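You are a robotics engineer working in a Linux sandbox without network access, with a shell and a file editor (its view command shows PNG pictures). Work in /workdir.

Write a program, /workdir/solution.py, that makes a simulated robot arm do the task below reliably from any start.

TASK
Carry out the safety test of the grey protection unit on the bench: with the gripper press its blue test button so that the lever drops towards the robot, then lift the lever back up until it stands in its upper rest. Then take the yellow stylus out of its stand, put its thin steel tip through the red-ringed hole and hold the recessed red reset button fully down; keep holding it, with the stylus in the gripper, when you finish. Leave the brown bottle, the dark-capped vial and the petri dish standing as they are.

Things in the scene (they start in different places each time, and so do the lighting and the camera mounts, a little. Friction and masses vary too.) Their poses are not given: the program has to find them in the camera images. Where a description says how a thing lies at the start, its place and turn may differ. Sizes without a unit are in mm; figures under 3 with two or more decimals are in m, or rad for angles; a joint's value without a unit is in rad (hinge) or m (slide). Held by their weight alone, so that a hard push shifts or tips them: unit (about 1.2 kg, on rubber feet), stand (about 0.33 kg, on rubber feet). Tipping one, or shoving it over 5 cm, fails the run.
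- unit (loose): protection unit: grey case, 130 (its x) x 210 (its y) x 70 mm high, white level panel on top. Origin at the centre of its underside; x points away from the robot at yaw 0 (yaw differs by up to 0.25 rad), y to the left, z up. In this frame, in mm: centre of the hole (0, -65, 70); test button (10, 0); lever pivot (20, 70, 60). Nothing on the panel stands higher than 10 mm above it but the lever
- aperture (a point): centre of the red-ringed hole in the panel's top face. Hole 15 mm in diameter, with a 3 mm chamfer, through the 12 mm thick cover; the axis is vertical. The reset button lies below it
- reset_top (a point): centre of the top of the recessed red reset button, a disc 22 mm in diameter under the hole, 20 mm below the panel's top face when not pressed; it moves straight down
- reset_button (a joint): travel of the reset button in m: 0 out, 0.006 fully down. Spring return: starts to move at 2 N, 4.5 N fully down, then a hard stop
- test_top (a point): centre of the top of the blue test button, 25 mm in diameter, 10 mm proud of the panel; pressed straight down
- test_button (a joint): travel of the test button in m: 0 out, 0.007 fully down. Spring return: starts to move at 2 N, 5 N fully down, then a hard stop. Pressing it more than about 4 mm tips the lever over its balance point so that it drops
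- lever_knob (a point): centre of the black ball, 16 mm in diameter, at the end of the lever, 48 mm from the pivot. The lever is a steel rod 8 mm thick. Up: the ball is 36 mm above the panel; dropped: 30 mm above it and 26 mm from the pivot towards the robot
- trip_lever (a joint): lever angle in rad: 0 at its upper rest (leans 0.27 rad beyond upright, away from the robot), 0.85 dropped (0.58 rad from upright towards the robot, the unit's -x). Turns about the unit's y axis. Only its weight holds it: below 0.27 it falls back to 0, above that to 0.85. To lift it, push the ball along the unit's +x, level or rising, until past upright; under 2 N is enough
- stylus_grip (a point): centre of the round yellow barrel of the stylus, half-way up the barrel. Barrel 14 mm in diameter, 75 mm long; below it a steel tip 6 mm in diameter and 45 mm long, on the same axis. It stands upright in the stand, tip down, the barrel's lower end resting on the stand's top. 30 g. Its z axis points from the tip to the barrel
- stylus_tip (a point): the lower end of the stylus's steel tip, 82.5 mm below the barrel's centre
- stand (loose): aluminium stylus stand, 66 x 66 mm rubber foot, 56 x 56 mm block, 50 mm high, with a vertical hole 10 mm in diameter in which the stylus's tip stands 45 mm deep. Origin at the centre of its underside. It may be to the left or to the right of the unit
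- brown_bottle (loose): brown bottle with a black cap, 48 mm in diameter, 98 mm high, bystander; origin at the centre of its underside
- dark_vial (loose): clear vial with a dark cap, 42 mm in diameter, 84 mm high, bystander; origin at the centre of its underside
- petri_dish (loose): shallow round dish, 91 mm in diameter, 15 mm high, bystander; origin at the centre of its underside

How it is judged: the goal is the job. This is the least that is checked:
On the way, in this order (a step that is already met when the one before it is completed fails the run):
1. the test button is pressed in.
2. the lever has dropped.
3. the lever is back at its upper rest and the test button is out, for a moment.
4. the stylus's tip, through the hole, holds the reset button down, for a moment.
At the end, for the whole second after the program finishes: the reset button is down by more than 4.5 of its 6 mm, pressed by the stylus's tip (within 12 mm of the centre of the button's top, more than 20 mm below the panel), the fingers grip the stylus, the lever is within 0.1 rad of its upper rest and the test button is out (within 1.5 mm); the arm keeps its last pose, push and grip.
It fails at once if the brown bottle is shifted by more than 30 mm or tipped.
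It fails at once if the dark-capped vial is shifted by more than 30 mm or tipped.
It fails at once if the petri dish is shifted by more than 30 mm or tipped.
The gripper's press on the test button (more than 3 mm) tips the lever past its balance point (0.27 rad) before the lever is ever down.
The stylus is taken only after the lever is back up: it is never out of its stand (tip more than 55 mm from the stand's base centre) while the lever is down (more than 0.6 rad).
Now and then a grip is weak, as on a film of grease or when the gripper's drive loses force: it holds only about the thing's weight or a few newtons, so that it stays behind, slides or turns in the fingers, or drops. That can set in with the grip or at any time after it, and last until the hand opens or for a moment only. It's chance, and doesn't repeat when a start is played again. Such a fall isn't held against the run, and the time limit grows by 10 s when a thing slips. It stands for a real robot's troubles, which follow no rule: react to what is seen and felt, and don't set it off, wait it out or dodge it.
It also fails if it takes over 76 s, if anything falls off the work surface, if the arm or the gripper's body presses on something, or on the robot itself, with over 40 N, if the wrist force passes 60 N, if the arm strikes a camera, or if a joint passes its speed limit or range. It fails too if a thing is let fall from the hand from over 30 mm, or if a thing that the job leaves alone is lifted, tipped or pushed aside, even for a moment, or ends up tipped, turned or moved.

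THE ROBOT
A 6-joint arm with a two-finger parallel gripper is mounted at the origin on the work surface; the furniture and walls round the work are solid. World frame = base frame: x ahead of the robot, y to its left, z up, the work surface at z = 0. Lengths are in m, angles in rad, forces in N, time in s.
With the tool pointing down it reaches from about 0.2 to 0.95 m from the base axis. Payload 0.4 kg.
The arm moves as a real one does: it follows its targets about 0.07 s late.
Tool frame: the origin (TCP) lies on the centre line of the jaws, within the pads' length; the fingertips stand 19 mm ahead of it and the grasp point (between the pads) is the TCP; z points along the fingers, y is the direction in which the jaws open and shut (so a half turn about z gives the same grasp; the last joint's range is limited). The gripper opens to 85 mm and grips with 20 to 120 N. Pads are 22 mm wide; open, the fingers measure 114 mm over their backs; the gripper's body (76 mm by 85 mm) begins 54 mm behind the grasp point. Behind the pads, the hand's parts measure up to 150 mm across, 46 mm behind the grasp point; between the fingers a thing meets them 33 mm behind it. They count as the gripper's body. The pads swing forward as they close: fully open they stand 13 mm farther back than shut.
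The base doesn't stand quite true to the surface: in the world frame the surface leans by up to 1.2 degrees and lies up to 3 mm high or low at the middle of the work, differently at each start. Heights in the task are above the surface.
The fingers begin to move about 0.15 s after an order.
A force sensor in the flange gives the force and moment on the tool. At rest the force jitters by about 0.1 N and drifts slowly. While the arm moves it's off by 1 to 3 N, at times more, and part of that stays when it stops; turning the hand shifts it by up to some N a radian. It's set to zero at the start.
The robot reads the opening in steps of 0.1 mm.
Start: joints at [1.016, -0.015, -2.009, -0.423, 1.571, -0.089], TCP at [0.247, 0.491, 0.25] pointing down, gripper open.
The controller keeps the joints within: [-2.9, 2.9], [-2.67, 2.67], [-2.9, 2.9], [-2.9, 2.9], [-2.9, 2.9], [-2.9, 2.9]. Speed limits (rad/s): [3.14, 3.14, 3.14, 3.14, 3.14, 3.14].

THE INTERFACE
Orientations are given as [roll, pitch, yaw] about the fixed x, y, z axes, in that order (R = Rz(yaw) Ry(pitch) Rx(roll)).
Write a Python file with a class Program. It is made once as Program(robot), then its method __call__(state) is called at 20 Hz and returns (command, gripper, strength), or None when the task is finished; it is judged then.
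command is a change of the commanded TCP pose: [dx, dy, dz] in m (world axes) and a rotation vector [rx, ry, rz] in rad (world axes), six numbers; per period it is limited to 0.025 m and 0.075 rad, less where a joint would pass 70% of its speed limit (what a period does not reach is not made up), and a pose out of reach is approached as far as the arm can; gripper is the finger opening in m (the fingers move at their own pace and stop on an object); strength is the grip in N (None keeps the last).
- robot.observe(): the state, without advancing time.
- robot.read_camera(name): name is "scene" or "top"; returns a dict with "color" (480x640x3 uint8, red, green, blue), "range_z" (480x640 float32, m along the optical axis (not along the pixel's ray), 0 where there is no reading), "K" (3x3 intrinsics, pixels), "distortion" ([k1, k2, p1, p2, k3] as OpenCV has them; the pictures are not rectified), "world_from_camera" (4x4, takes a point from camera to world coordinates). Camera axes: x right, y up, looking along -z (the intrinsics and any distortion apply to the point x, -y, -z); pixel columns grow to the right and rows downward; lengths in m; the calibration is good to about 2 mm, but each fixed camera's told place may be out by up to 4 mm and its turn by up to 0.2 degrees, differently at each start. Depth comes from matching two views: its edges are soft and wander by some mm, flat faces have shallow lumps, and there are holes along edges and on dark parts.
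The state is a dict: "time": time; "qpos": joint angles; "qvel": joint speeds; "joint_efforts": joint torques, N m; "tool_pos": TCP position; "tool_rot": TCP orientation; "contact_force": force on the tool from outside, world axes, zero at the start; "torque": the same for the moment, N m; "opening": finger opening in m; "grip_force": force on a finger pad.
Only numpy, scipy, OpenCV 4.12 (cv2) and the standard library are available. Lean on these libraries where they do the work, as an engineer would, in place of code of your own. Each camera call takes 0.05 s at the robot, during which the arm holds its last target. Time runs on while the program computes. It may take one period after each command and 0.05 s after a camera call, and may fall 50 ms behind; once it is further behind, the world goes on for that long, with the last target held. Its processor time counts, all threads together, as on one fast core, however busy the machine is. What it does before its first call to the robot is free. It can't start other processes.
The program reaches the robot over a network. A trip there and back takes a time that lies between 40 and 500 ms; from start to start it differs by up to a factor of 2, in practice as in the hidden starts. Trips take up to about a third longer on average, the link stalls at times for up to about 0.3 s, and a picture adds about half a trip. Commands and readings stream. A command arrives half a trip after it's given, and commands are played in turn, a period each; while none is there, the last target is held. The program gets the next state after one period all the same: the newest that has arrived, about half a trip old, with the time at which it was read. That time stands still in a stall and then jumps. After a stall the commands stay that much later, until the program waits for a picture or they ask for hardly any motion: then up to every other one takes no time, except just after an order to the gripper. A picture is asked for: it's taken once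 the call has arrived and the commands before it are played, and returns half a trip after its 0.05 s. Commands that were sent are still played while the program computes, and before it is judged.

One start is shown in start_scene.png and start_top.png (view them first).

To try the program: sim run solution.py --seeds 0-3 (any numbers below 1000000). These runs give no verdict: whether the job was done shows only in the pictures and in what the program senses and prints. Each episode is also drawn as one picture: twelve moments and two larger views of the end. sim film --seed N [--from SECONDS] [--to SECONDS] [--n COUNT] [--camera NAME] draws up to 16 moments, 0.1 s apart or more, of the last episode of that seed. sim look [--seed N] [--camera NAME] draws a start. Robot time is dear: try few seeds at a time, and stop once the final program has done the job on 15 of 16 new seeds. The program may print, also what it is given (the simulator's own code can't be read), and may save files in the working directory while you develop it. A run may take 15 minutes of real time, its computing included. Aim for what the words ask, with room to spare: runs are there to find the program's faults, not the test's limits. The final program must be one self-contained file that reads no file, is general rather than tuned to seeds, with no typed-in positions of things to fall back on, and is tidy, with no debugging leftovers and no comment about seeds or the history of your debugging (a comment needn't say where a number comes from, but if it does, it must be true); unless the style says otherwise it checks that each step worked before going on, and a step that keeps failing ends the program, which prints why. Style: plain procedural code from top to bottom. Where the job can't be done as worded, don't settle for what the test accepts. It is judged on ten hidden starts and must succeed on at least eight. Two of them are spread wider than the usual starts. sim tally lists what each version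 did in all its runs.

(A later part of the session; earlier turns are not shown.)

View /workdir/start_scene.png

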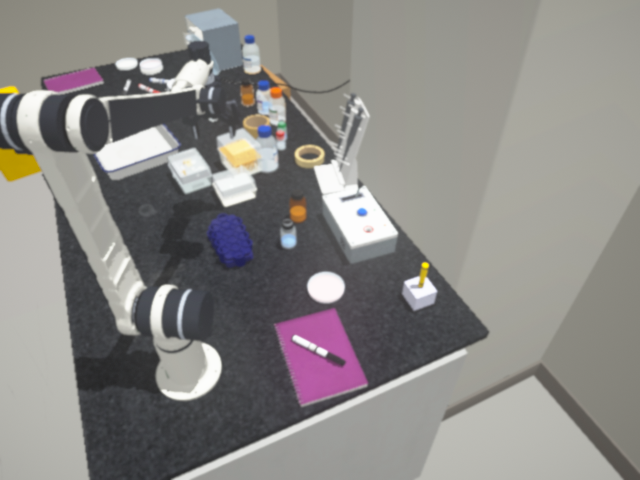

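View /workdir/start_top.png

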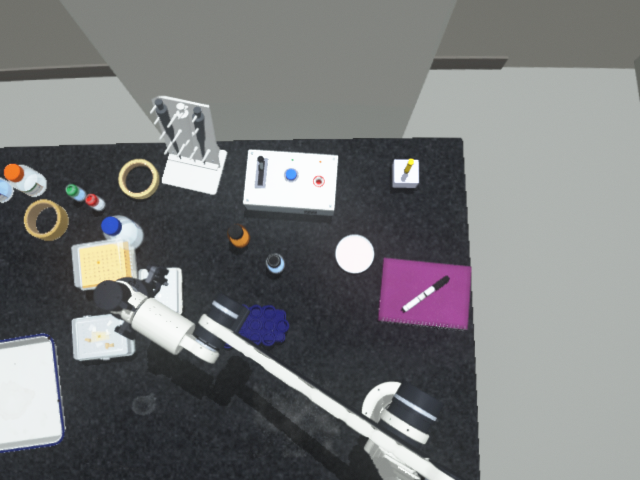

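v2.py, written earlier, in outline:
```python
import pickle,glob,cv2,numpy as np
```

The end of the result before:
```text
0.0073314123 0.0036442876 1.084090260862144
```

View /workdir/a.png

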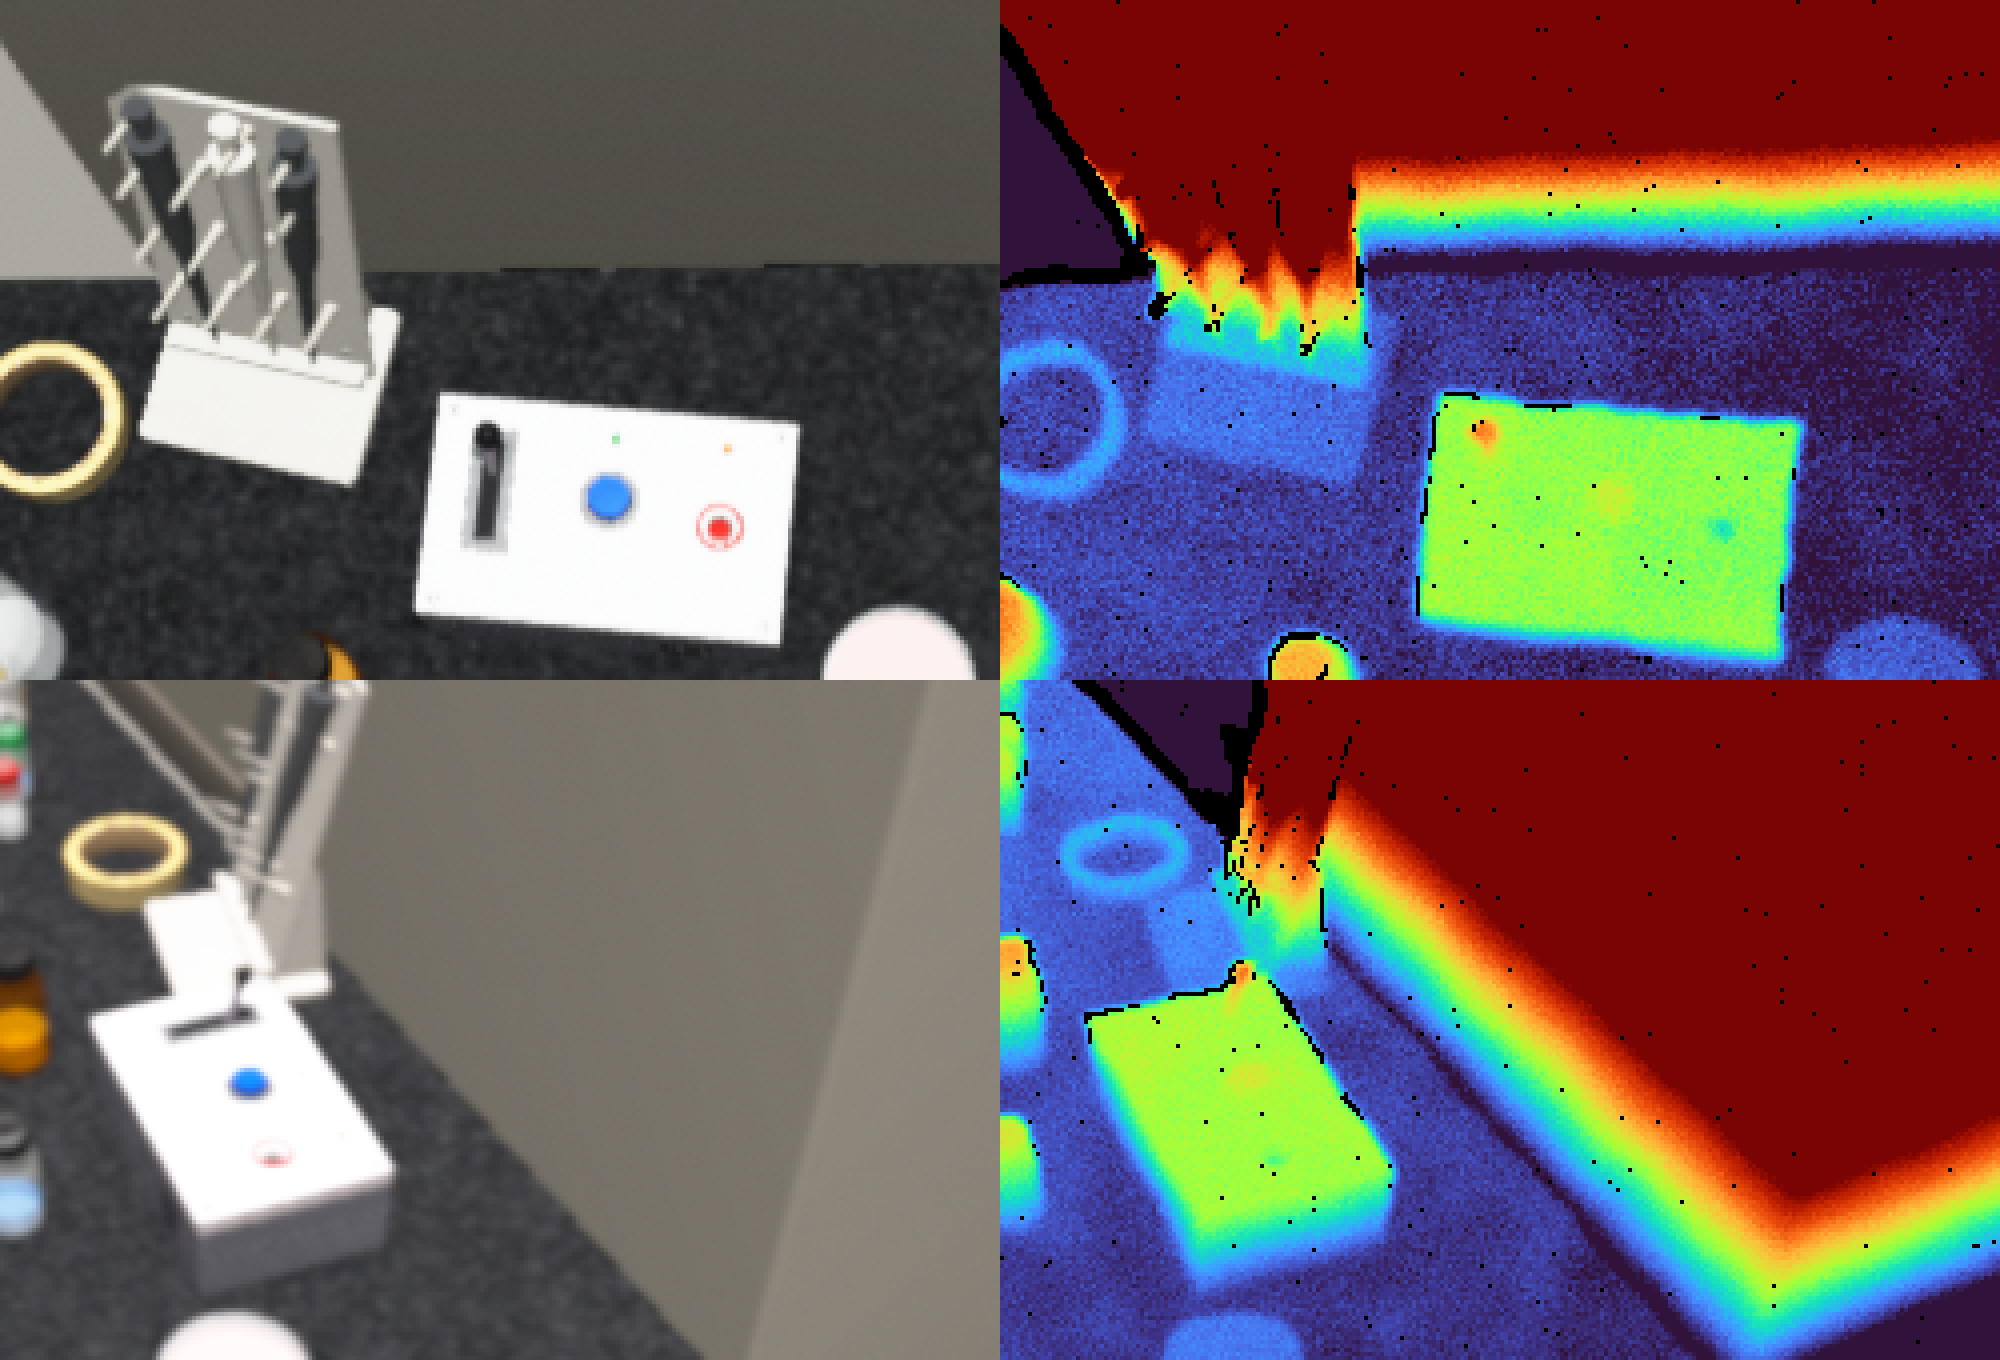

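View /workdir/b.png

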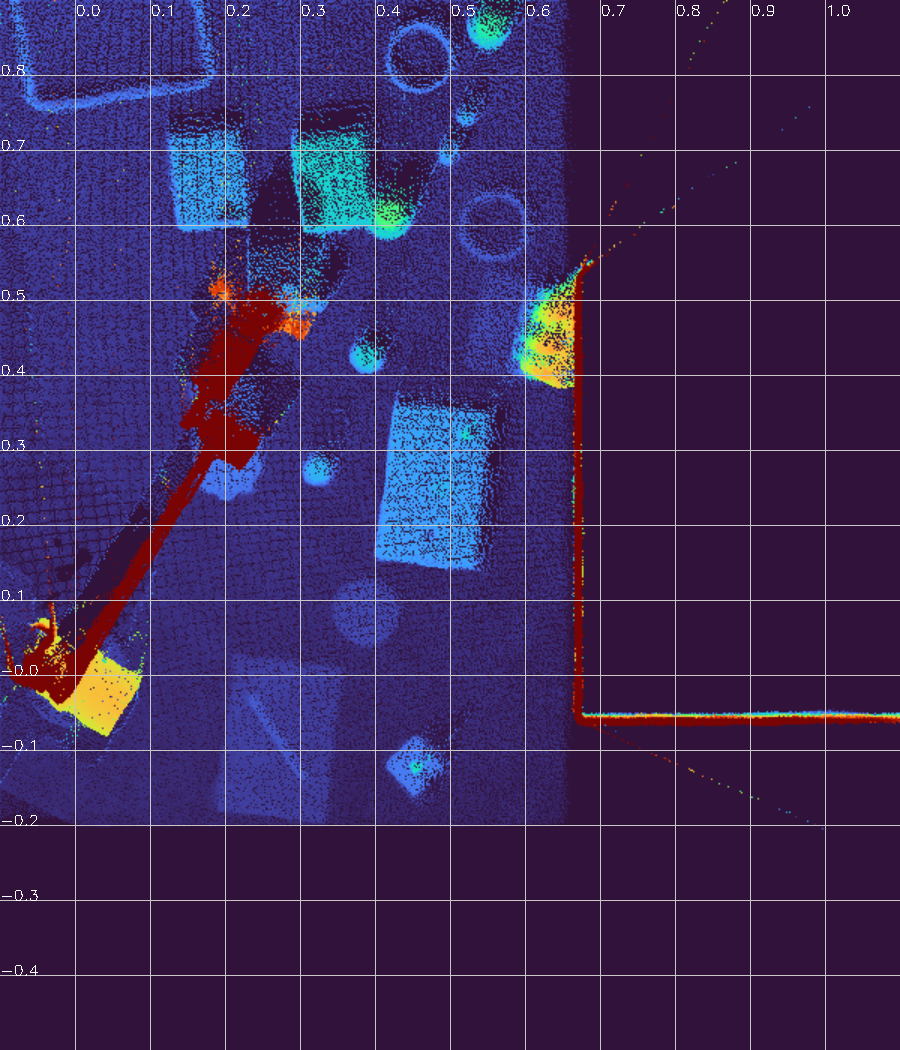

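```bash
cd /workdir; cat > p1.py <<'E'
import pickle,glob,cv2,numpy as np
from v2 import cloud
from scipy import ndimage as ni
from scipy.optimize import least_squares
np.set_printoptions(precision=1,suppress=True,linewidth=200)
def rays(c,uv):
    n=cv2.undistortPoints(np.array(uv,float).reshape(-1,1,2),c['K'],c['distortion']).reshape(-1,2)
    T=c['world_from_camera']; return T[:3,3],np.c_[n[:,0],-n[:,1],-np.ones(len(n))]@T[:3,:3].T
def hit(c,uv,pl,h):
    o,d=rays(c,uv); n=np.array([-pl[0],-pl[1],1]); t=(pl[2]+h-o@n)/(d@n); return o+t[:,None]*d
for f in sorted(glob.glob('data/c*.pkl')):
  d=pickle.load(open(f,'rb')); res={}
  for n in ['top','scene']:
    c=d[n][0];P=cloud(c);hsv=cv2.cvtColor(c['color'],cv2.COLOR_RGB2HSV)
    k=(abs(P[...,2])<.025)&(P[...,0]>.15)&(P[...,0]<.63)&(P[...,1]>-.18)&(P[...,1]<.5)&(ni.maximum_filter(hsv[...,2],7)<120)
    Q=P[k];A=np.c_[Q[:,:2],np.ones(len(Q))];w=np.ones(len(Q),bool)
    for t in (.012,.008,.008,.008): pl=np.linalg.lstsq(A[w],Q[w,2],rcond=None)[0];w=abs(A@pl-Q[:,2])<t
    H=P[...,2]-P[...,0]*pl[0]-P[...,1]*pl[1]-pl[2]
    blue=(abs(hsv[...,0].astype(int)-107)<12)&(hsv[...,1]>120)&(hsv[...,2]>120)&(abs(H-.078)<.012)&(P[...,1]<.45)&(P[...,0]>.35)
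    L,m=ni.label(blue);i=np.argmax(np.bincount(L.ravel())[1:])+1;v,u=ni.center_of_mass(L==i)
    b=hit(c,[u,v],pl,.079)[0]
    near=np.linalg.norm(P[...,:2]-b[:2],axis=-1)<.05
    hp=np.nanmedian(H[near&(hsv[...,1]<30)])
    yel=(abs(hsv[...,0].astype(int)-26)<8)&(hsv[...,1]>170)&(hsv[...,2]>90)&(P[...,1]<.5)&(H>.05)
    res[n]=b
    print(f[5:8],n.ljust(5),'slope',pl[:2]*1000,'z',round((pl@[.45,.15,1])*1000,1),'panel',round(hp*1000,1),'btn',b*1000,'yel',yel.sum(),np.median(P[yel],0)*1000,np.median(hsv[yel],0),np.median(hsv[L==i],0))
  print('   diff',(res['top']-res['scene'])*1000)
E
python3 p1.py
```

```text
c0_ top   slope [-17.9   0.4] z -2.7 panel 70.4 btn [493.4  83.6  75.5] yel 53 [545.  269.1 102. ] [ 25. 210. 147.] [107.  198.5 246. ]
c0_ scene slope [-15.3   3.2] z -3.9 panel 71.7 btn [498.1  78.3  74.1] yel 189 [ 490.  -137.2   61.9] [ 19. 255. 225.] [107. 207. 251.]
   diff [-4.7  5.3  1.3]
c10 top   slope [-15.7  10.6] z -4.2 panel 71.2 btn [426.  204.2  75.8] yel 46 [570.9  15.3  95.7] [ 25.  204.  172.5] [108.  151.5 248. ]
c10 scene slope [-13.3  11.2] z 5.1 panel 70.0 btn [424.3 200.2  85. ] yel 103 [572.4  12.5  96.7] [ 26. 255. 232.] [110. 142. 247.]
   diff [ 1.7  4.  -9.2]
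c11 top   slope [ 3.4 -6.5] z -2.6 panel 69.9 btn [521.1 241.9  76. ] yel 50 [444.8  11.6  96.9] [ 26. 211. 152.] [108. 209. 248.]
c11 scene slope [ 5.5 -6.7] z -5.7 panel 71.5 btn [521.2 239.1  73.1] yel 104 [448.3   9.9  92.3] [ 26.  255.  221.5] [107.  189.  251.5]
   diff [-0.1  2.8  2.9]
c1_ top   slope [-2.5 11.3] z 0.2 panel 71.2 btn [534.   77.6  78.2] yel 43 [422.1 308.6 108.6] [ 26. 201. 203.] [109. 211. 234.]
c1_ scene slope [-3.  16.8] z 8.9 panel 70.1 btn [526.   71.5  86.4] yel 59 [421.9 309.3 109.4] [ 25. 201. 196.] [109. 154. 251.]
   diff [ 8.   6.1 -8.2]
c2_ top   slope [18.4  3.3] z 2.4 panel 69.7 btn [512.  230.6  82.8] yel 52 [568.6 -47.5 104.3] [ 24. 203. 134.] [108.  186.5 241. ]
c2_ scene slope [20.1  5. ] z -3.4 panel 70.7 btn [511.6 230.2  77.3] yel 126 [570.  -47.6  96.1] [ 24. 255. 172.] [108.  199.5 246. ]
   diff [0.5 0.3 5.5]
c3_ top   slope [ 5.6 15.4] z 0.5 panel 70.9 btn [535.4  80.5  78.9] yel 42 [530.3 329.9 111.5] [ 24. 215. 123.] [110. 209. 229.]
c3_ scene slope [ 5.5 19. ] z -1.7 panel 71.3 btn [529.7  80.6  76.4] yel 111 [ 477.5 -165.7   55.8] [ 19. 244. 231.] [107. 189. 252.]
   diff [ 5.7 -0.   2.5]
c4_ top   slope [-2.3 18. ] z -5.8 panel 70.2 btn [489.2 251.4  74.9] yel 121 [382.5 407.5  73.6] [ 19. 194. 222.] [106. 192. 252.]
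c4_ scene slope [ 0.6 19.8] z -1.4 panel 70.2 btn [487.4 247.   79.5] yel 125 [ 453.  -124.6   80.7] [ 24. 255. 176.] [107. 200. 252.]
   diff [ 1.9  4.3 -4.6]
c5_ top   slope [-15.   -2.5] z 0.3 panel 70.6 btn [527.5  81.8  78.3] yel 132 [464.2 -98.6  72.6] [ 19.  202.  211.5] [106. 199. 251.]
c5_ scene slope [-13.1  -2.4] z 8.0 panel 69.5 btn [524.1  74.8  86.2] yel 111 [399.6 385.9  83.1] [ 23. 221. 228.] [107. 159. 254.]
   diff [ 3.4  7.  -7.9]
c6_ top   slope [-13.    1.1] z 3.8 panel 69.6 btn [546.3 201.6  81.6] yel 126 [427.4 418.7  76.2] [ 19. 180. 210.] [107. 153. 251.]
c6_ scene slope [-13.5   4.3] z 4.7 panel 71.1 btn [544.5 199.   82.6] yel 94 [ 421.6 -119.7  103.2] [ 24.  234.  207.5] [110.  153.5 252. ]
   diff [ 1.8  2.6 -1. ]
c7_ top   slope [-14.2  -7.9] z -2.8 panel 70.5 btn [570.3 199.1  74.1] yel 130 [401.9 342.8  71.1] [ 19. 185. 217.] [106. 176. 249.]
c7_ scene slope [-11.8  -2.6] z 2.7 panel 70.4 btn [560.3 197.   80.3] yel 117 [497.3 -13.6  90.7] [ 24. 255. 161.] [108.  207.5 247.5]
   diff [10.   2.1 -6.1]
c8_ top   slope [-9.8 -1.7] z 0.8 panel 69.7 btn [534.4  46.1  79.1] yel 44 [510.3 287.7 108.1] [ 24. 203. 129.] [108. 201. 242.]
c8_ scene slope [-7.3 -2.1] z 1.5 panel 71.4 btn [537.4  42.4  80.1] yel 39 [516.9 288.4  94.3] [ 23. 203. 216.] [109. 152. 251.]
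   diff [-3.   3.7 -1. ]
c9_ top   slope [11.5 18. ] z -3.6 panel 71.3 btn [465.3  53.2  73.9] yel 33 [399.4 359.3 101.4] [ 28. 200. 208.] [107. 199. 250.]
c9_ scene slope [ 7.4 18.9] z -0.1 panel 71.1 btn [459.5  50.8  77.1] yel 46 [396.8 362.4 104. ] [ 24.  217.5 159.5] [108. 165. 254.]
   diff [ 5.8  2.3 -3.3]
```

```bash
cd /workdir; mkdir -p ex; cat > e1.py <<'E'
import numpy as np, pickle, cv2, os
from scipy import ndimage as ni
from scipy.spatial.transform import Rotation as Rot
def cloud(c):
    u,v=np.meshgrid(np.arange(640.),np.arange(480.))
    n=cv2.undistortPoints(np.stack([u,v],-1).reshape(-1,1,2),c['K'],c['distortion']).reshape(480,640,2)
    z=c['range_z']; p=np.stack([n[...,0]*z,-n[...,1]*z,-z],-1)
    T=c['world_from_camera']; P=p@T[:3,:3].T+T[:3,3]; P[z==0]=np.nan
    return P
def down(yaw,tilt=0): return Rot.from_euler('z',yaw)*Rot.from_euler('y',-tilt)*Rot.from_euler('x',np.pi)
class Program:
    def __init__(s,r):
        s.r=r;s.st=r.observe();print(s.st);s.p=s.st['tool_pos'].copy();s.R=Rot.from_euler('xyz',s.st['tool_rot']);s.g=0;s.log=[];s.pics={};s.gen=s.run();s.tag=''
    def __call__(s,st):
        s.st=st;s.log.append((st,s.p.copy(),s.R.as_rotvec(),s.tag))
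        c=next(s.gen,None)
        if c is None:
            pickle.dump((s.log,s.pics),open('/workdir/ex/e1_%d.pkl'%os.getpid(),'wb'));return None
        return c,s.g,40
    def move(s,p,R=None,v=.25,w=1.0):
        R=s.R if R is None else R
        dp=np.array(p)-s.p;dr=(R*s.R.inv()).as_rotvec()
        n=int(max(np.linalg.norm(dp)/v,np.linalg.norm(dr)/w,.25)*1.5/.05)+1
        x=np.linspace(0,1,n+1);x=np.diff(3*x*x-2*x**3)
        for a in x:
            s.p=s.p+a*dp;s.R=Rot.from_rotvec(a*dr)*s.R
            yield np.r_[a*dp,a*dr]
    def wait(s,t):
        for i in range(int(t/.05)): yield np.zeros(6)
    def snap(s,n):
        yield from s.wait(.4)
        s.pics[n]=dict(top=s.r.read_camera('top'),scene=s.r.read_camera('scene'),st=s.r.observe())
        st=s.pics[n]['st'];print(n,st['time'],(st['tool_pos']-s.p).round(4),(Rot.from_euler('xyz',st['tool_rot'])*s.R.inv()).as_rotvec().round(4),st['contact_force'].round(1),st['qpos'].round(2),st['opening'])
    def run(s):
        yield from s.snap('start')
        bs=[]
        for n in('top','scene'):
            c=s.pics['start'][n];P=cloud(c);hsv=cv2.cvtColor(c['color'],cv2.COLOR_RGB2HSV)
            blue=(abs(hsv[...,0].astype(int)-107)<12)&(hsv[...,1]>120)&(hsv[...,2]>120)&(abs(P[...,2]-.08)<.02)&(P[...,1]<.45)&(P[...,0]>.35)
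            L,m=ni.label(blue);i=np.argmax(np.bincount(L.ravel())[1:])+1;bs.append(np.median(P[L==i],0))
        b=np.mean(bs,0);print(b)
        yield from s.move([.4,.2,.25],down(0))
        yield from s.move(b+[0,0,.08]);yield from s.snap('h80')
        yield from s.move(b+[-.02,-.02,.035]);yield from s.snap('h35')
        yield from s.move(s.p,down(-.5));yield from s.snap('h35b')
        yield from s.move(s.p,down(1.0));yield from s.snap('h35c')
        yield from s.move(s.p,down(0,.5));yield from s.snap('h35d')
        yield from s.move(b+[0,0,.032],down(0));yield from s.snap('h32')
        f0=s.st['contact_force'].copy();s.tag='press'
        for i in range(80):
            if s.st['contact_force'][2]-f0[2]>9:break
            s.p=s.p+[0,0,-.0005];yield np.array([0,0,-.0005,0,0,0])
        yield from s.snap('pressed');s.tag=''
        yield from s.move(b+[0,0,.06]);yield from s.snap('up60')
        yield from s.move(b+[-.05,0,.12],down(0,.35));yield from s.snap('up120')
        yield from s.move(b+[-.15,.1,.14],down(0,.35));yield from s.snap('away')
        s.g=.085
        yield from s.move([.4,0,.25],down(.6,.7));yield from s.snap('k1')
        yield from s.move([.4,0,.25],down(1.57,.6));yield from s.snap('k2')
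        yield from s.move([.4,0,.25],down(0,-.5));yield from s.snap('k3')
E
sim run e1.py --seeds 0; ls ex pics
```

```text
seed 0: ran (29.46 s, 0.18 s of it while the program computed)
  peaks (forces smoothed over 0.04 s; joint_speed as a share of its limit): {'wrist_N': 21.93, 'joint_speed': 0.53}
  printed:
    {'time': 0.0, 'qpos': array([ 1.017503  , -0.01504865, -2.0121963 , -0.41894777,  1.57351438,
           -0.08921135]), 'qvel': array([ 6.36346920e-04, -8.60783514e-04, -1.28078106e-03, -8.45151957e-04,
           -1.41685336e-03,  4.86013174e-05]), 'joint_efforts': array([-4.72416485e-02, -1.69564189e+01,  1.35357964e+01, -2.82800740e+00,
           -9.60022730e-03,  7.79312634e-03]), 'tool_pos': array([0.24466503, 0.49035935, 0.24771209]), 'tool_rot': array([-3.1382258 ,  0.00713195,  1.1067163 ]), 'contact_force': array([0., 0., 0.]), 'torque': array([-6.24446847e-05, -8.78616664e-04,  5.31484357e-04]), 'grip_force': 0.0, 'opening': 0.085375}
    start 0.6417 [-0. -0.  0.] [ 0. -0. -0.] [-0.1 -0.2  0.1] [ 1.02 -0.02 -2.01 -0.42  1.57 -0.09] 0.0175
    [0.53052581 0.07543269 0.08149437]
    h80 4.6083 [0.0021 0.0028 0.0026] [ 0.0008 -0.0068  0.0006] [ 5.6 -5.5 -0.3] [ 0.05  0.08 -2.15 -0.67  1.57  0.05] 0.0
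    h35 5.6333 [0.0025 0.0018 0.0028] [-0.0029 -0.0077 -0.0004] [ 5.5 -5.3 -0. ] [ 0.02  0.12 -2.25 -0.8   1.57  0.02] 0.0
    h35b 7.0667 [0.0017 0.0008 0.002 ] [-0.0064 -0.0034 -0.0027] [ 5.7 -8.7  0.2] [ 0.02  0.12 -2.25 -0.8   1.56  0.52] 0.0
    h35c 10.0333 [0.0029 0.001  0.003 ] [ 0.0042 -0.0074 -0.0013] [ 0.6 -0.4 -0.2] [ 0.01  0.12 -2.25 -0.8   1.57 -0.99] 0.0
    h35d 12.3667 [0.0024 0.0011 0.0027] [-0.0018 -0.0073 -0.0035] [ 5.7 -5.3  3.4] [ 0.02  0.29 -2.47 -1.69  1.56  0.02] 0.0
    h32 13.7917 [0.0022 0.0011 0.0025] [-0.0034 -0.0071 -0.0015] [ 5.1 -5.8 -0.4] [ 0.05  0.17 -2.19 -0.8   1.57  0.05] 0.0
    pressed 16.8417 [0.0027 0.0012 0.0041] [-0.0031 -0.0097 -0.0011] [-7.9 -5.6 17.7] [ 0.05  0.23 -2.21 -0.87  1.57  0.05] 0.0
    up60 17.8833 [0.0022 0.0011 0.0022] [-0.0033 -0.0066 -0.0021] [ 5.2 -5.  -0.9] [ 0.05  0.12 -2.17 -0.72  1.57  0.05] 0.0
    up120 19.0667 [0.0025 0.001  0.0033] [-0.0025 -0.0084 -0.0028] [ 6.  -5.6  2.4] [ 0.07 -0.12 -2.44 -1.1   1.54  0.06] 0.0
    away 20.5917 [0.0022 0.0012 0.0024] [-0.0026 -0.0068 -0.0024] [ 6.6 -5.2  2.5] [ 0.38 -0.38 -2.55 -0.93  1.44  0.36] 0.0
    k1 22.3083 [0.0022 0.0013 0.0025] [ 0.0018 -0.0068 -0.0025] [ 2.1 -1.9  4.6] [-0.39 -0.52 -2.68 -1.03  2.14 -0.86] 0.085
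    k2 24.6083 [0.0024 0.0014 0.0026] [ 0.0072 -0.0018 -0.0025] [-3.3 -0.7  4. ] [-0.38 -0.38 -2.28 -0.08  2.13 -2.03] 0.085
    k3 28.0417 [0.0024 0.0011 0.0026] [-0.0038 -0.0073 -0.0005] [ 4.3 -5.2 -3.4] [-0.1  -0.16 -2.    0.22  1.52 -0.08] 0.085
seed 0 drawn, picture: /workdir/pics/film_13_0.png
1 run
ex:
e1_1070.pkl

pics:
film_13_0.png
```

```bash
cd /workdir; cat > v3.py <<'E'
import pickle,glob,cv2,numpy as np
np.set_printoptions(precision=2,suppress=True,linewidth=200)
log,pics=pickle.load(open(glob.glob('ex/e1*')[0],'rb'))
def proj(c,p):
    T=c['world_from_camera'];q=(np.atleast_2d(p)-T[:3,3])@T[:3,:3]*[1,-1,-1]
    return cv2.projectPoints(q,np.zeros(3),np.zeros(3),c['K'],c['distortion'])[0].reshape(-1,2)
rows=[]
names=['h80','h35','h35b','h35c','h35d','h32','pressed','up60','up120','away']
for n in ['scene','top']:
  t=[]
  for k in names:
    c=pics[k][n];u,v=proj(c,[.53,.075,.1])[0].astype(int)
    im=cv2.resize(c['color'][v-55:v+45,u-50:u+50,::-1],None,fx=4,fy=4,interpolation=cv2.INTER_CUBIC)
    q=(proj(c,pics[k]['st']['tool_pos'])[0]-[u-50,v-55]+.5)*4;cv2.circle(im,tuple(q.astype(int)),2,(0,255,0),-1)
    cv2.putText(im,k,(5,20),0,.7,(0,255,255),2);t.append(im)
  rows+=[np.hstack(t[:5]),np.hstack(t[5:])]
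cv2.imwrite('a.png',np.vstack(rows))
for st,p,r,tag in log:
    if tag=='press': print(st['time'],p*1000,st['tool_pos']*1000,st['contact_force'],st['torque'])
E
python3 v3.py
```

View /workdir/a.png

View /workdir/pics/film_13_0.png

```text
13.8417 [530.53  75.43 112.99] [532.77  76.53 116.05] [ 5.2  -5.73 -0.35] [-0.19 -0.17 -0.06]
13.8917 [530.53  75.43 112.49] [532.81  76.53 115.94] [ 5.35 -5.43 -0.22] [-0.17 -0.17 -0.06]
13.9417 [530.53  75.43 111.99] [532.69  76.53 115.42] [ 4.59 -5.56 -0.26] [-0.18 -0.15 -0.07]
13.9917 [530.53  75.43 111.49] [532.63  76.52 114.86] [ 4.77 -5.33  0.46] [-0.18 -0.15 -0.07]
14.0417 [530.53  75.43 110.99] [532.84  76.53 114.54] [ 5.19 -4.94  0.02] [-0.15 -0.18 -0.07]
14.0833 [530.53  75.43 110.49] [533.06  76.55 114.32] [ 5.16 -5.06  0.44] [-0.17 -0.17 -0.06]
14.1417 [530.53  75.43 109.99] [533.34  76.56 113.99] [ 5.33 -4.94 -0.18] [-0.18 -0.17 -0.06]
14.1917 [530.53  75.43 109.49] [533.57  76.57 113.7 ] [ 5.28 -5.39  0.26] [-0.18 -0.18 -0.07]
14.2417 [530.53  75.43 108.99] [533.78  76.59 113.39] [ 5.19 -5.23  0.32] [-0.17 -0.17 -0.07]
14.2917 [530.53  75.43 108.49] [533.99  76.6  113.09] [ 5.29 -4.96  0.27] [-0.17 -0.17 -0.06]
14.3333 [530.53  75.43 107.99] [534.15  76.6  112.82] [ 5.27 -5.26  0.38] [-0.19 -0.16 -0.06]
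14.3917 [530.53  75.43 107.49] [534.21  76.6  112.31] [ 5.45 -5.48  0.41] [-0.18 -0.18 -0.07]
14.4417 [530.53  75.43 106.99] [534.02  76.59 111.63] [ 5.64 -5.35 -0.11] [-0.19 -0.18 -0.07]
14.4917 [530.53  75.43 106.49] [533.78  76.6  110.9 ] [ 5.72 -5.31  0.47] [-0.19 -0.18 -0.07]
14.5333 [530.53  75.43 105.99] [533.61  76.59 110.31] [ 5.89 -5.34  0.73] [-0.18 -0.18 -0.08]
14.5917 [530.53  75.43 105.49] [533.4   76.58 109.54] [ 5.67 -5.32 -0.01] [-0.19 -0.19 -0.06]
14.6417 [530.53  75.43 104.99] [533.27  76.57 108.93] [ 5.69 -5.79 -0.09] [-0.19 -0.19 -0.08]
14.6917 [530.53  75.43 104.49] [533.16  76.56 108.32] [ 5.78 -5.28 -0.02] [-0.18 -0.19 -0.08]
14.7417 [530.53  75.43 103.99] [533.09  76.56 107.76] [ 5.66 -5.46 -0.1 ] [-0.18 -0.19 -0.07]
14.7917 [530.53  75.43 103.49] [533.03  76.56 107.21] [ 5.85 -5.36  0.25] [-0.17 -0.19 -0.06]
14.8333 [530.53  75.43 102.99] [533.    76.56 106.77] [ 5.5  -5.38  0.1 ] [-0.17 -0.2  -0.07]
14.8917 [530.53  75.43 102.49] [532.96  76.56 106.15] [ 5.84 -5.63  0.38] [-0.19 -0.2  -0.07]
14.9417 [530.53  75.43 101.99] [532.94  76.56 105.63] [ 5.76 -5.66  0.21] [-0.19 -0.19 -0.06]
14.9917 [530.53  75.43 101.49] [532.92  76.56 105.11] [ 5.83 -5.26  0.34] [-0.18 -0.19 -0.06]
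15.0417 [530.53  75.43 100.99] [532.91  76.55 104.6 ] [ 5.43 -5.36  0.27] [-0.18 -0.2  -0.08]
15.0917 [530.53  75.43 100.49] [532.9   76.56 104.1 ] [ 5.42 -5.1   0.69] [-0.18 -0.18 -0.06]
15.1417 [530.53  75.43  99.99] [532.9   76.55 103.59] [ 5.08 -5.18  0.45] [-0.17 -0.17 -0.06]
15.1917 [530.53  75.43  99.49] [532.89  76.55 103.08] [ 5.83 -5.17  0.79] [-0.18 -0.2  -0.07]
15.2417 [530.53  75.43  98.99] [532.89  76.55 102.58] [ 5.94 -5.22  0.53] [-0.17 -0.19 -0.07]
15.2917 [530.53  75.43  98.49] [532.88  76.55 102.08] [ 5.66 -5.22  0.48] [-0.17 -0.19 -0.08]
15.3417 [530.53  75.43  97.99] [532.88  76.55 101.58] [ 5.46 -5.56  0.26] [-0.18 -0.19 -0.07]
15.3917 [530.53  75.43  97.49] [532.88  76.55 101.08] [ 5.72 -5.86  0.5 ] [-0.18 -0.19 -0.08]
15.4417 [530.53  75.43  96.99] [532.97  76.57 100.76] [ 3.99 -5.63  2.54] [-0.19  0.15 -0.06]
15.4833 [530.53  75.43  96.49] [532.97  76.58 100.38] [ 3.38 -5.33  2.91] [-0.17  0.16 -0.05]
15.5417 [530.53  75.43  95.99] [532.99  76.59  99.92] [ 2.53 -5.83  3.9 ] [-0.19  0.36 -0.06]
15.5917 [530.53  75.43  95.49] [532.99  76.58  99.44] [ 3.08 -5.89  3.83] [-0.19  0.33 -0.06]
15.6417 [530.53  75.43  94.99] [532.98  76.59  98.92] [ 3.77 -5.68  3.7 ] [-0.18  0.33 -0.06]
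15.6833 [530.53  75.43  94.49] [532.99  76.59  98.49] [ 3.93 -5.29  3.68] [-0.18  0.33 -0.08]
15.7417 [530.53  75.43  93.99] [532.99  76.6   97.87] [ 3.98 -5.17  4.18] [-0.16  0.31 -0.07]
15.7917 [530.53  75.43  93.49] [532.99  76.6   97.34] [ 3.73 -4.86  3.76] [-0.15  0.34 -0.05]
15.8333 [530.53  75.43  92.99] [532.99  76.6   96.9 ] [ 3.24 -4.93  4.14] [-0.15  0.35 -0.06]
15.8917 [530.53  75.43  92.49] [532.99  76.61  96.29] [ 3.13 -4.95  4.15] [-0.13  0.36 -0.06]
15.9417 [530.53  75.43  91.99] [532.99  76.61  95.77] [ 2.98 -4.48  4.21] [-0.14  0.36 -0.06]
15.9833 [530.53  75.43  91.49] [532.99  76.62  95.35] [ 2.97 -4.51  4.46] [-0.13  0.38 -0.06]
16.0417 [530.53  75.43  90.99] [532.99  76.62  94.77] [ 2.96 -5.18  4.92] [-0.12  0.4  -0.05]
16.0917 [530.53  75.43  90.49] [532.99  76.63  94.27] [ 2.74 -4.6   5.17] [-0.12  0.44 -0.07]
16.1417 [530.53  75.43  89.99] [533.02  76.64  93.81] [ 1.5  -4.7   7.38] [-0.12  0.66 -0.05]
16.1833 [530.53  75.43  89.49] [533.1   76.65  93.7 ] [-2.68 -5.27 11.65] [-0.19  1.44 -0.07]
16.2417 [530.53  75.43  89.49] [533.18  76.65  93.6 ] [-6.49 -5.63 16.17] [-0.25  2.17 -0.05]
16.2917 [530.53  75.43  89.49] [533.2   76.66  93.56] [-7.96 -5.66 17.68] [-0.27  2.44 -0.06]
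16.3417 [530.53  75.43  89.49] [533.2   76.66  93.55] [-7.91 -5.72 17.63] [-0.26  2.45 -0.06]
16.3917 [530.53  75.43  89.49] [533.2   76.66  93.56] [-8.05 -5.64 17.88] [-0.27  2.46 -0.06]
16.4 [530.53  75.43  89.49] [533.2   76.65  93.56] [-8.17 -5.71 17.7 ] [-0.27  2.45 -0.05]
16.4917 [530.53  75.43  89.49] [533.2   76.66  93.56] [-7.98 -5.74 17.79] [-0.25  2.45 -0.05]
16.5417 [530.53  75.43  89.49] [533.2   76.65  93.56] [-8.09 -5.72 17.77] [-0.28  2.46 -0.05]
16.5917 [530.53  75.43  89.49] [533.2   76.65  93.56] [-8.05 -5.75 17.69] [-0.27  2.46 -0.06]
```

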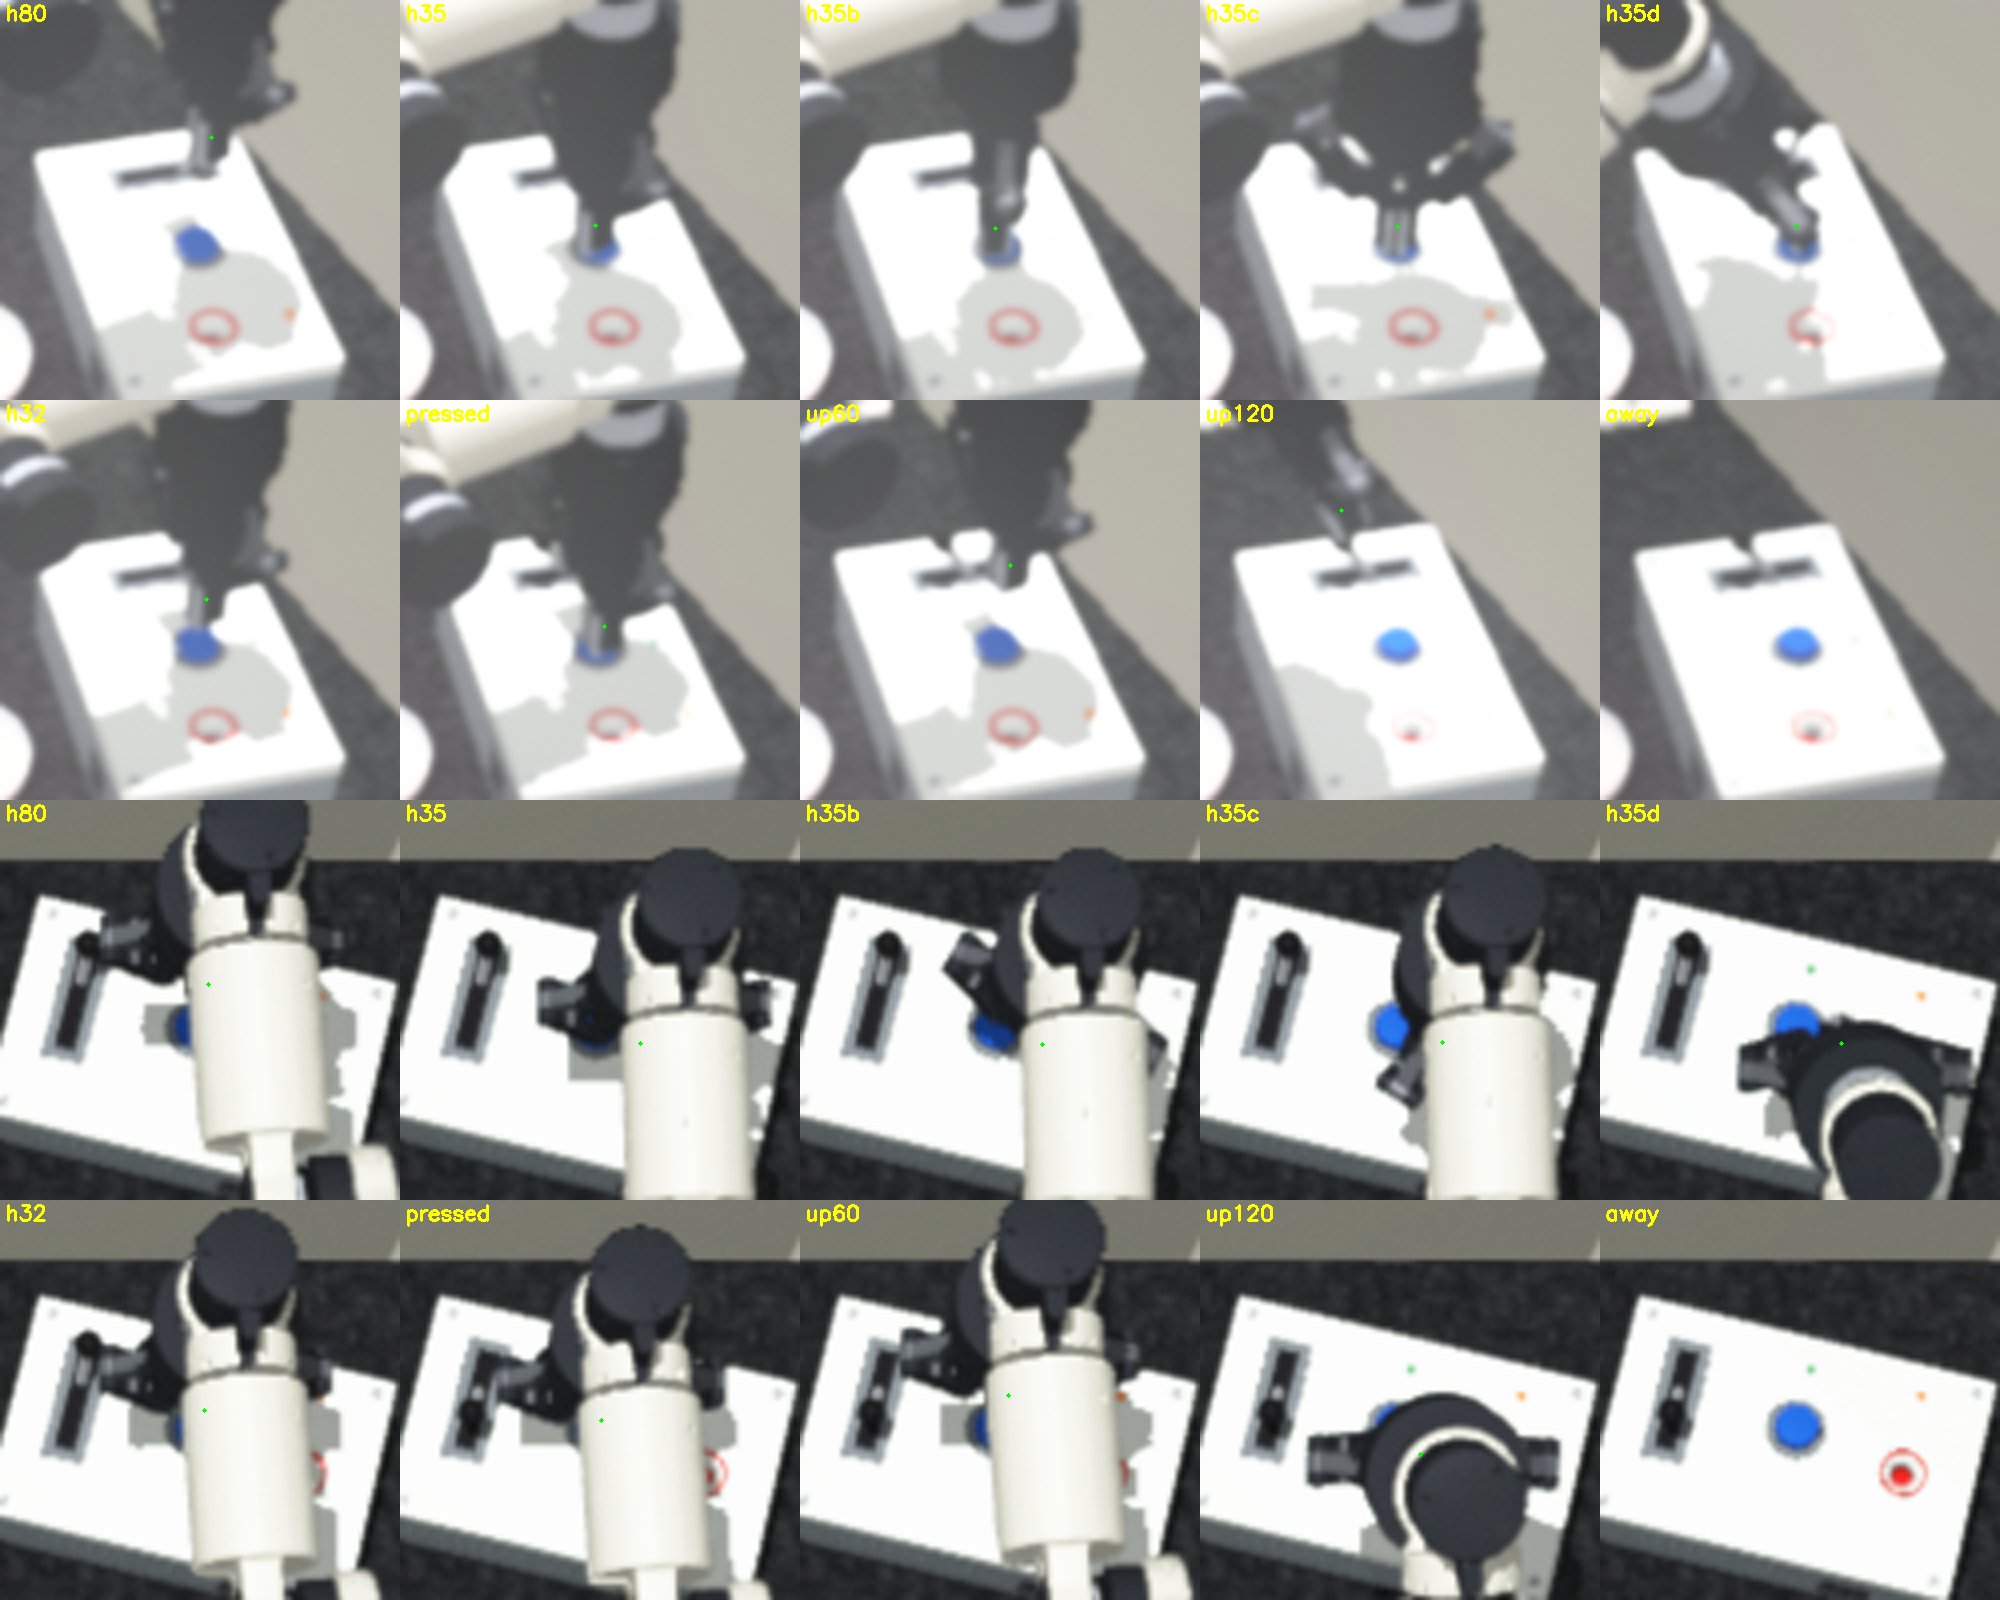

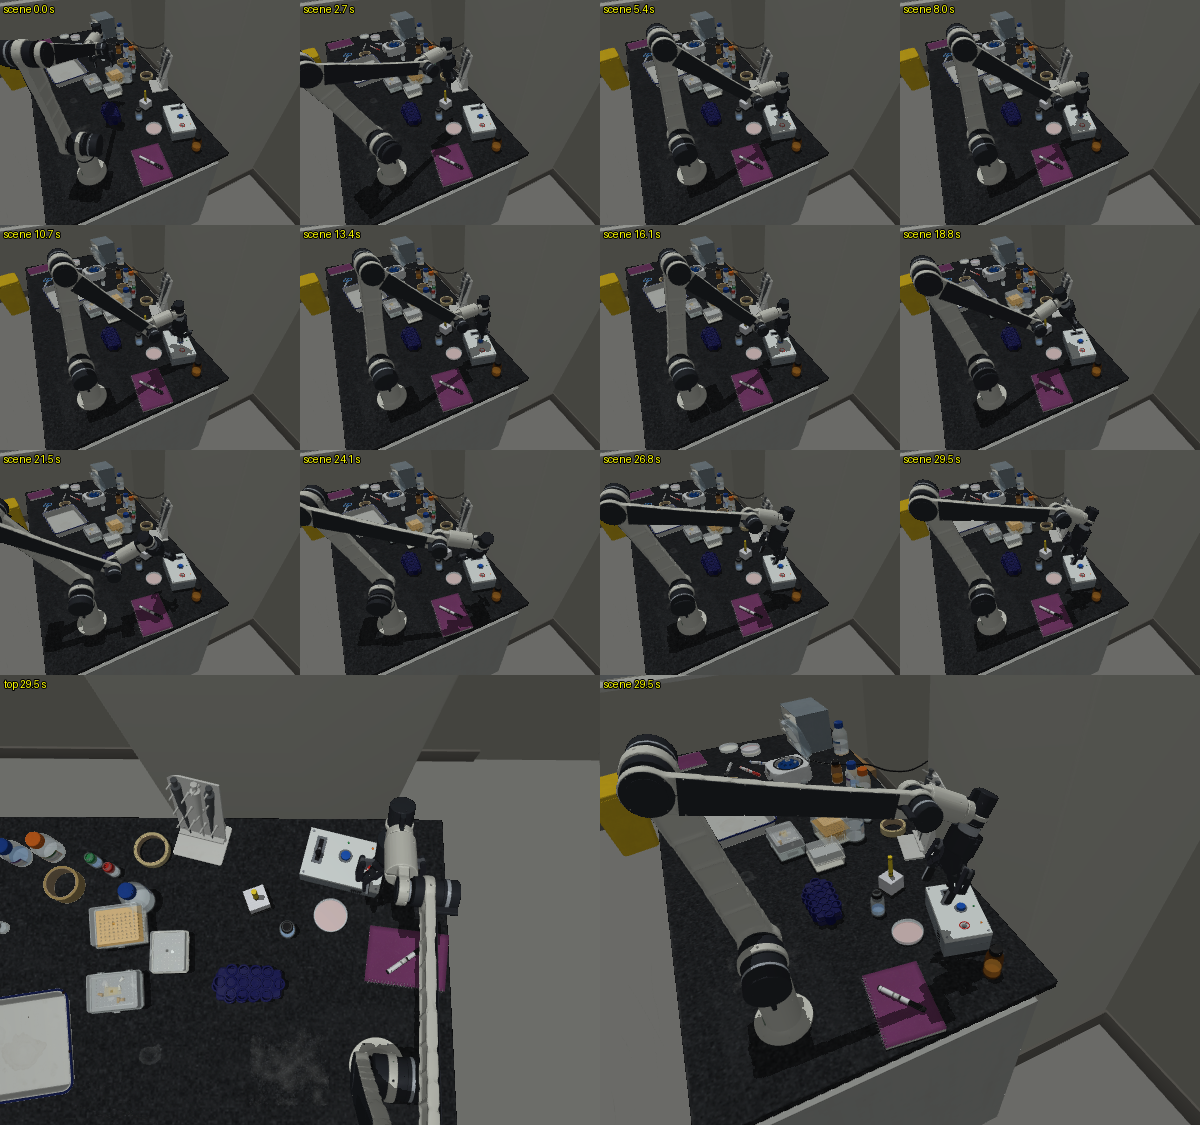

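```bash
cd /workdir; cat > k.py <<'E'
import pickle,glob,cv2,numpy as np
from scipy.spatial.transform import Rotation as Rot
from scipy.optimize import least_squares
from v2 import cloud
np.set_printoptions(precision=4,suppress=True,linewidth=200)
log,pics=pickle.load(open(glob.glob('ex/e1*')[0],'rb'))
S=[l[0] for l in log[::3]]
q=np.array([s['qpos'] for s in S]);p=np.array([s['tool_pos'] for s in S]);R=Rot.from_euler('xyz',[s['tool_rot'] for s in S])
Z=lambda a:Rot.from_euler('z',a);Y=lambda a:Rot.from_euler('y',a);X=lambda a:Rot.from_euler('x',a)
for sg in(1,-1):
  R4=Z(q[:,0])*Y(q[:,1]-q[:,2]+q[:,3]-np.pi/2)
  R5=R4*X(sg*(q[:,4]-np.pi/2));R6=R5*Z(-q[:,5])*X(np.pi)
  print(sg,np.abs((R6*R.inv()).as_rotvec()).max(0))
  R1=Z(q[:,0]);R2=R1*Y(q[:,1]);R3=R1*Y(q[:,1]-q[:,2])
  cols=[(R1,0),(R1,1),(R1,2),(R2,0),(R2,2),(R3,0),(R3,2),(R4,0),(R4,2),(R5,1),(R5,2)]
  A=np.stack([r.as_matrix()[:,:,i].ravel() for r,i in cols],1);x=np.linalg.lstsq(A,p.ravel(),rcond=None)[0];print(x,np.abs(A@x-p.ravel()).max())
# hand shape in the frame of link 5
ims=[]
for names in (['h80','h35','h32','up60','up120','away','h35d'],['k3']):
 pts=[]
 for k in names:
  st=pics[k]['st'];Rt=Rot.from_euler('xyz',st['tool_rot'])*X(np.pi)
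  for n in('top','scene'):
    P=cloud(pics[k][n]).reshape(-1,3);P=P[np.isfinite(P[:,0])];P=P[(P[:,2]>.125)&(P[:,0]<.65)]
    pts.append(Rt.inv().apply(P-st['tool_pos']))
 P=np.vstack(pts);row=[]
 for a,b,oa,ob in[(0,2,.4,.4),(1,2,.25,.4),(0,1,.4,.25)]:
  im=np.zeros((500,500,3),np.uint8);k=(P[:,0]>-.4)&(abs(P[:,1])<.2)&(P[:,2]<.4)&(P[:,2]>-.05)
  i=((ob-P[k,b])*1000).astype(int);j=((P[k,a]+oa)*1000).astype(int);m=(i>=0)&(i<500)&(j>=0)&(j<500)
  im[::50]=70;im[:,::50]=70;im[i[m],j[m]]=255;cv2.circle(im,(int(oa*1000),int(ob*1000)),3,(0,0,255),-1);row.append(im)
 ims.append(np.hstack(row))
cv2.imwrite('a.png',np.vstack(ims))
E
python3 k.py
```

View /workdir/a.png

```text
1 [0. 0. 0.]
[ 0.      0.049   0.2116  0.      0.408   0.      0.4254  0.1661  0.     -0.     -0.1947] 8.326672684688674e-16
-1 [1.1909 0.5371 0.4878]
[-0.      0.1408  0.205   0.017   0.4032  0.0031  0.4109  0.1623 -0.3568 -0.0919  0.1679] 0.015946835010149263
```

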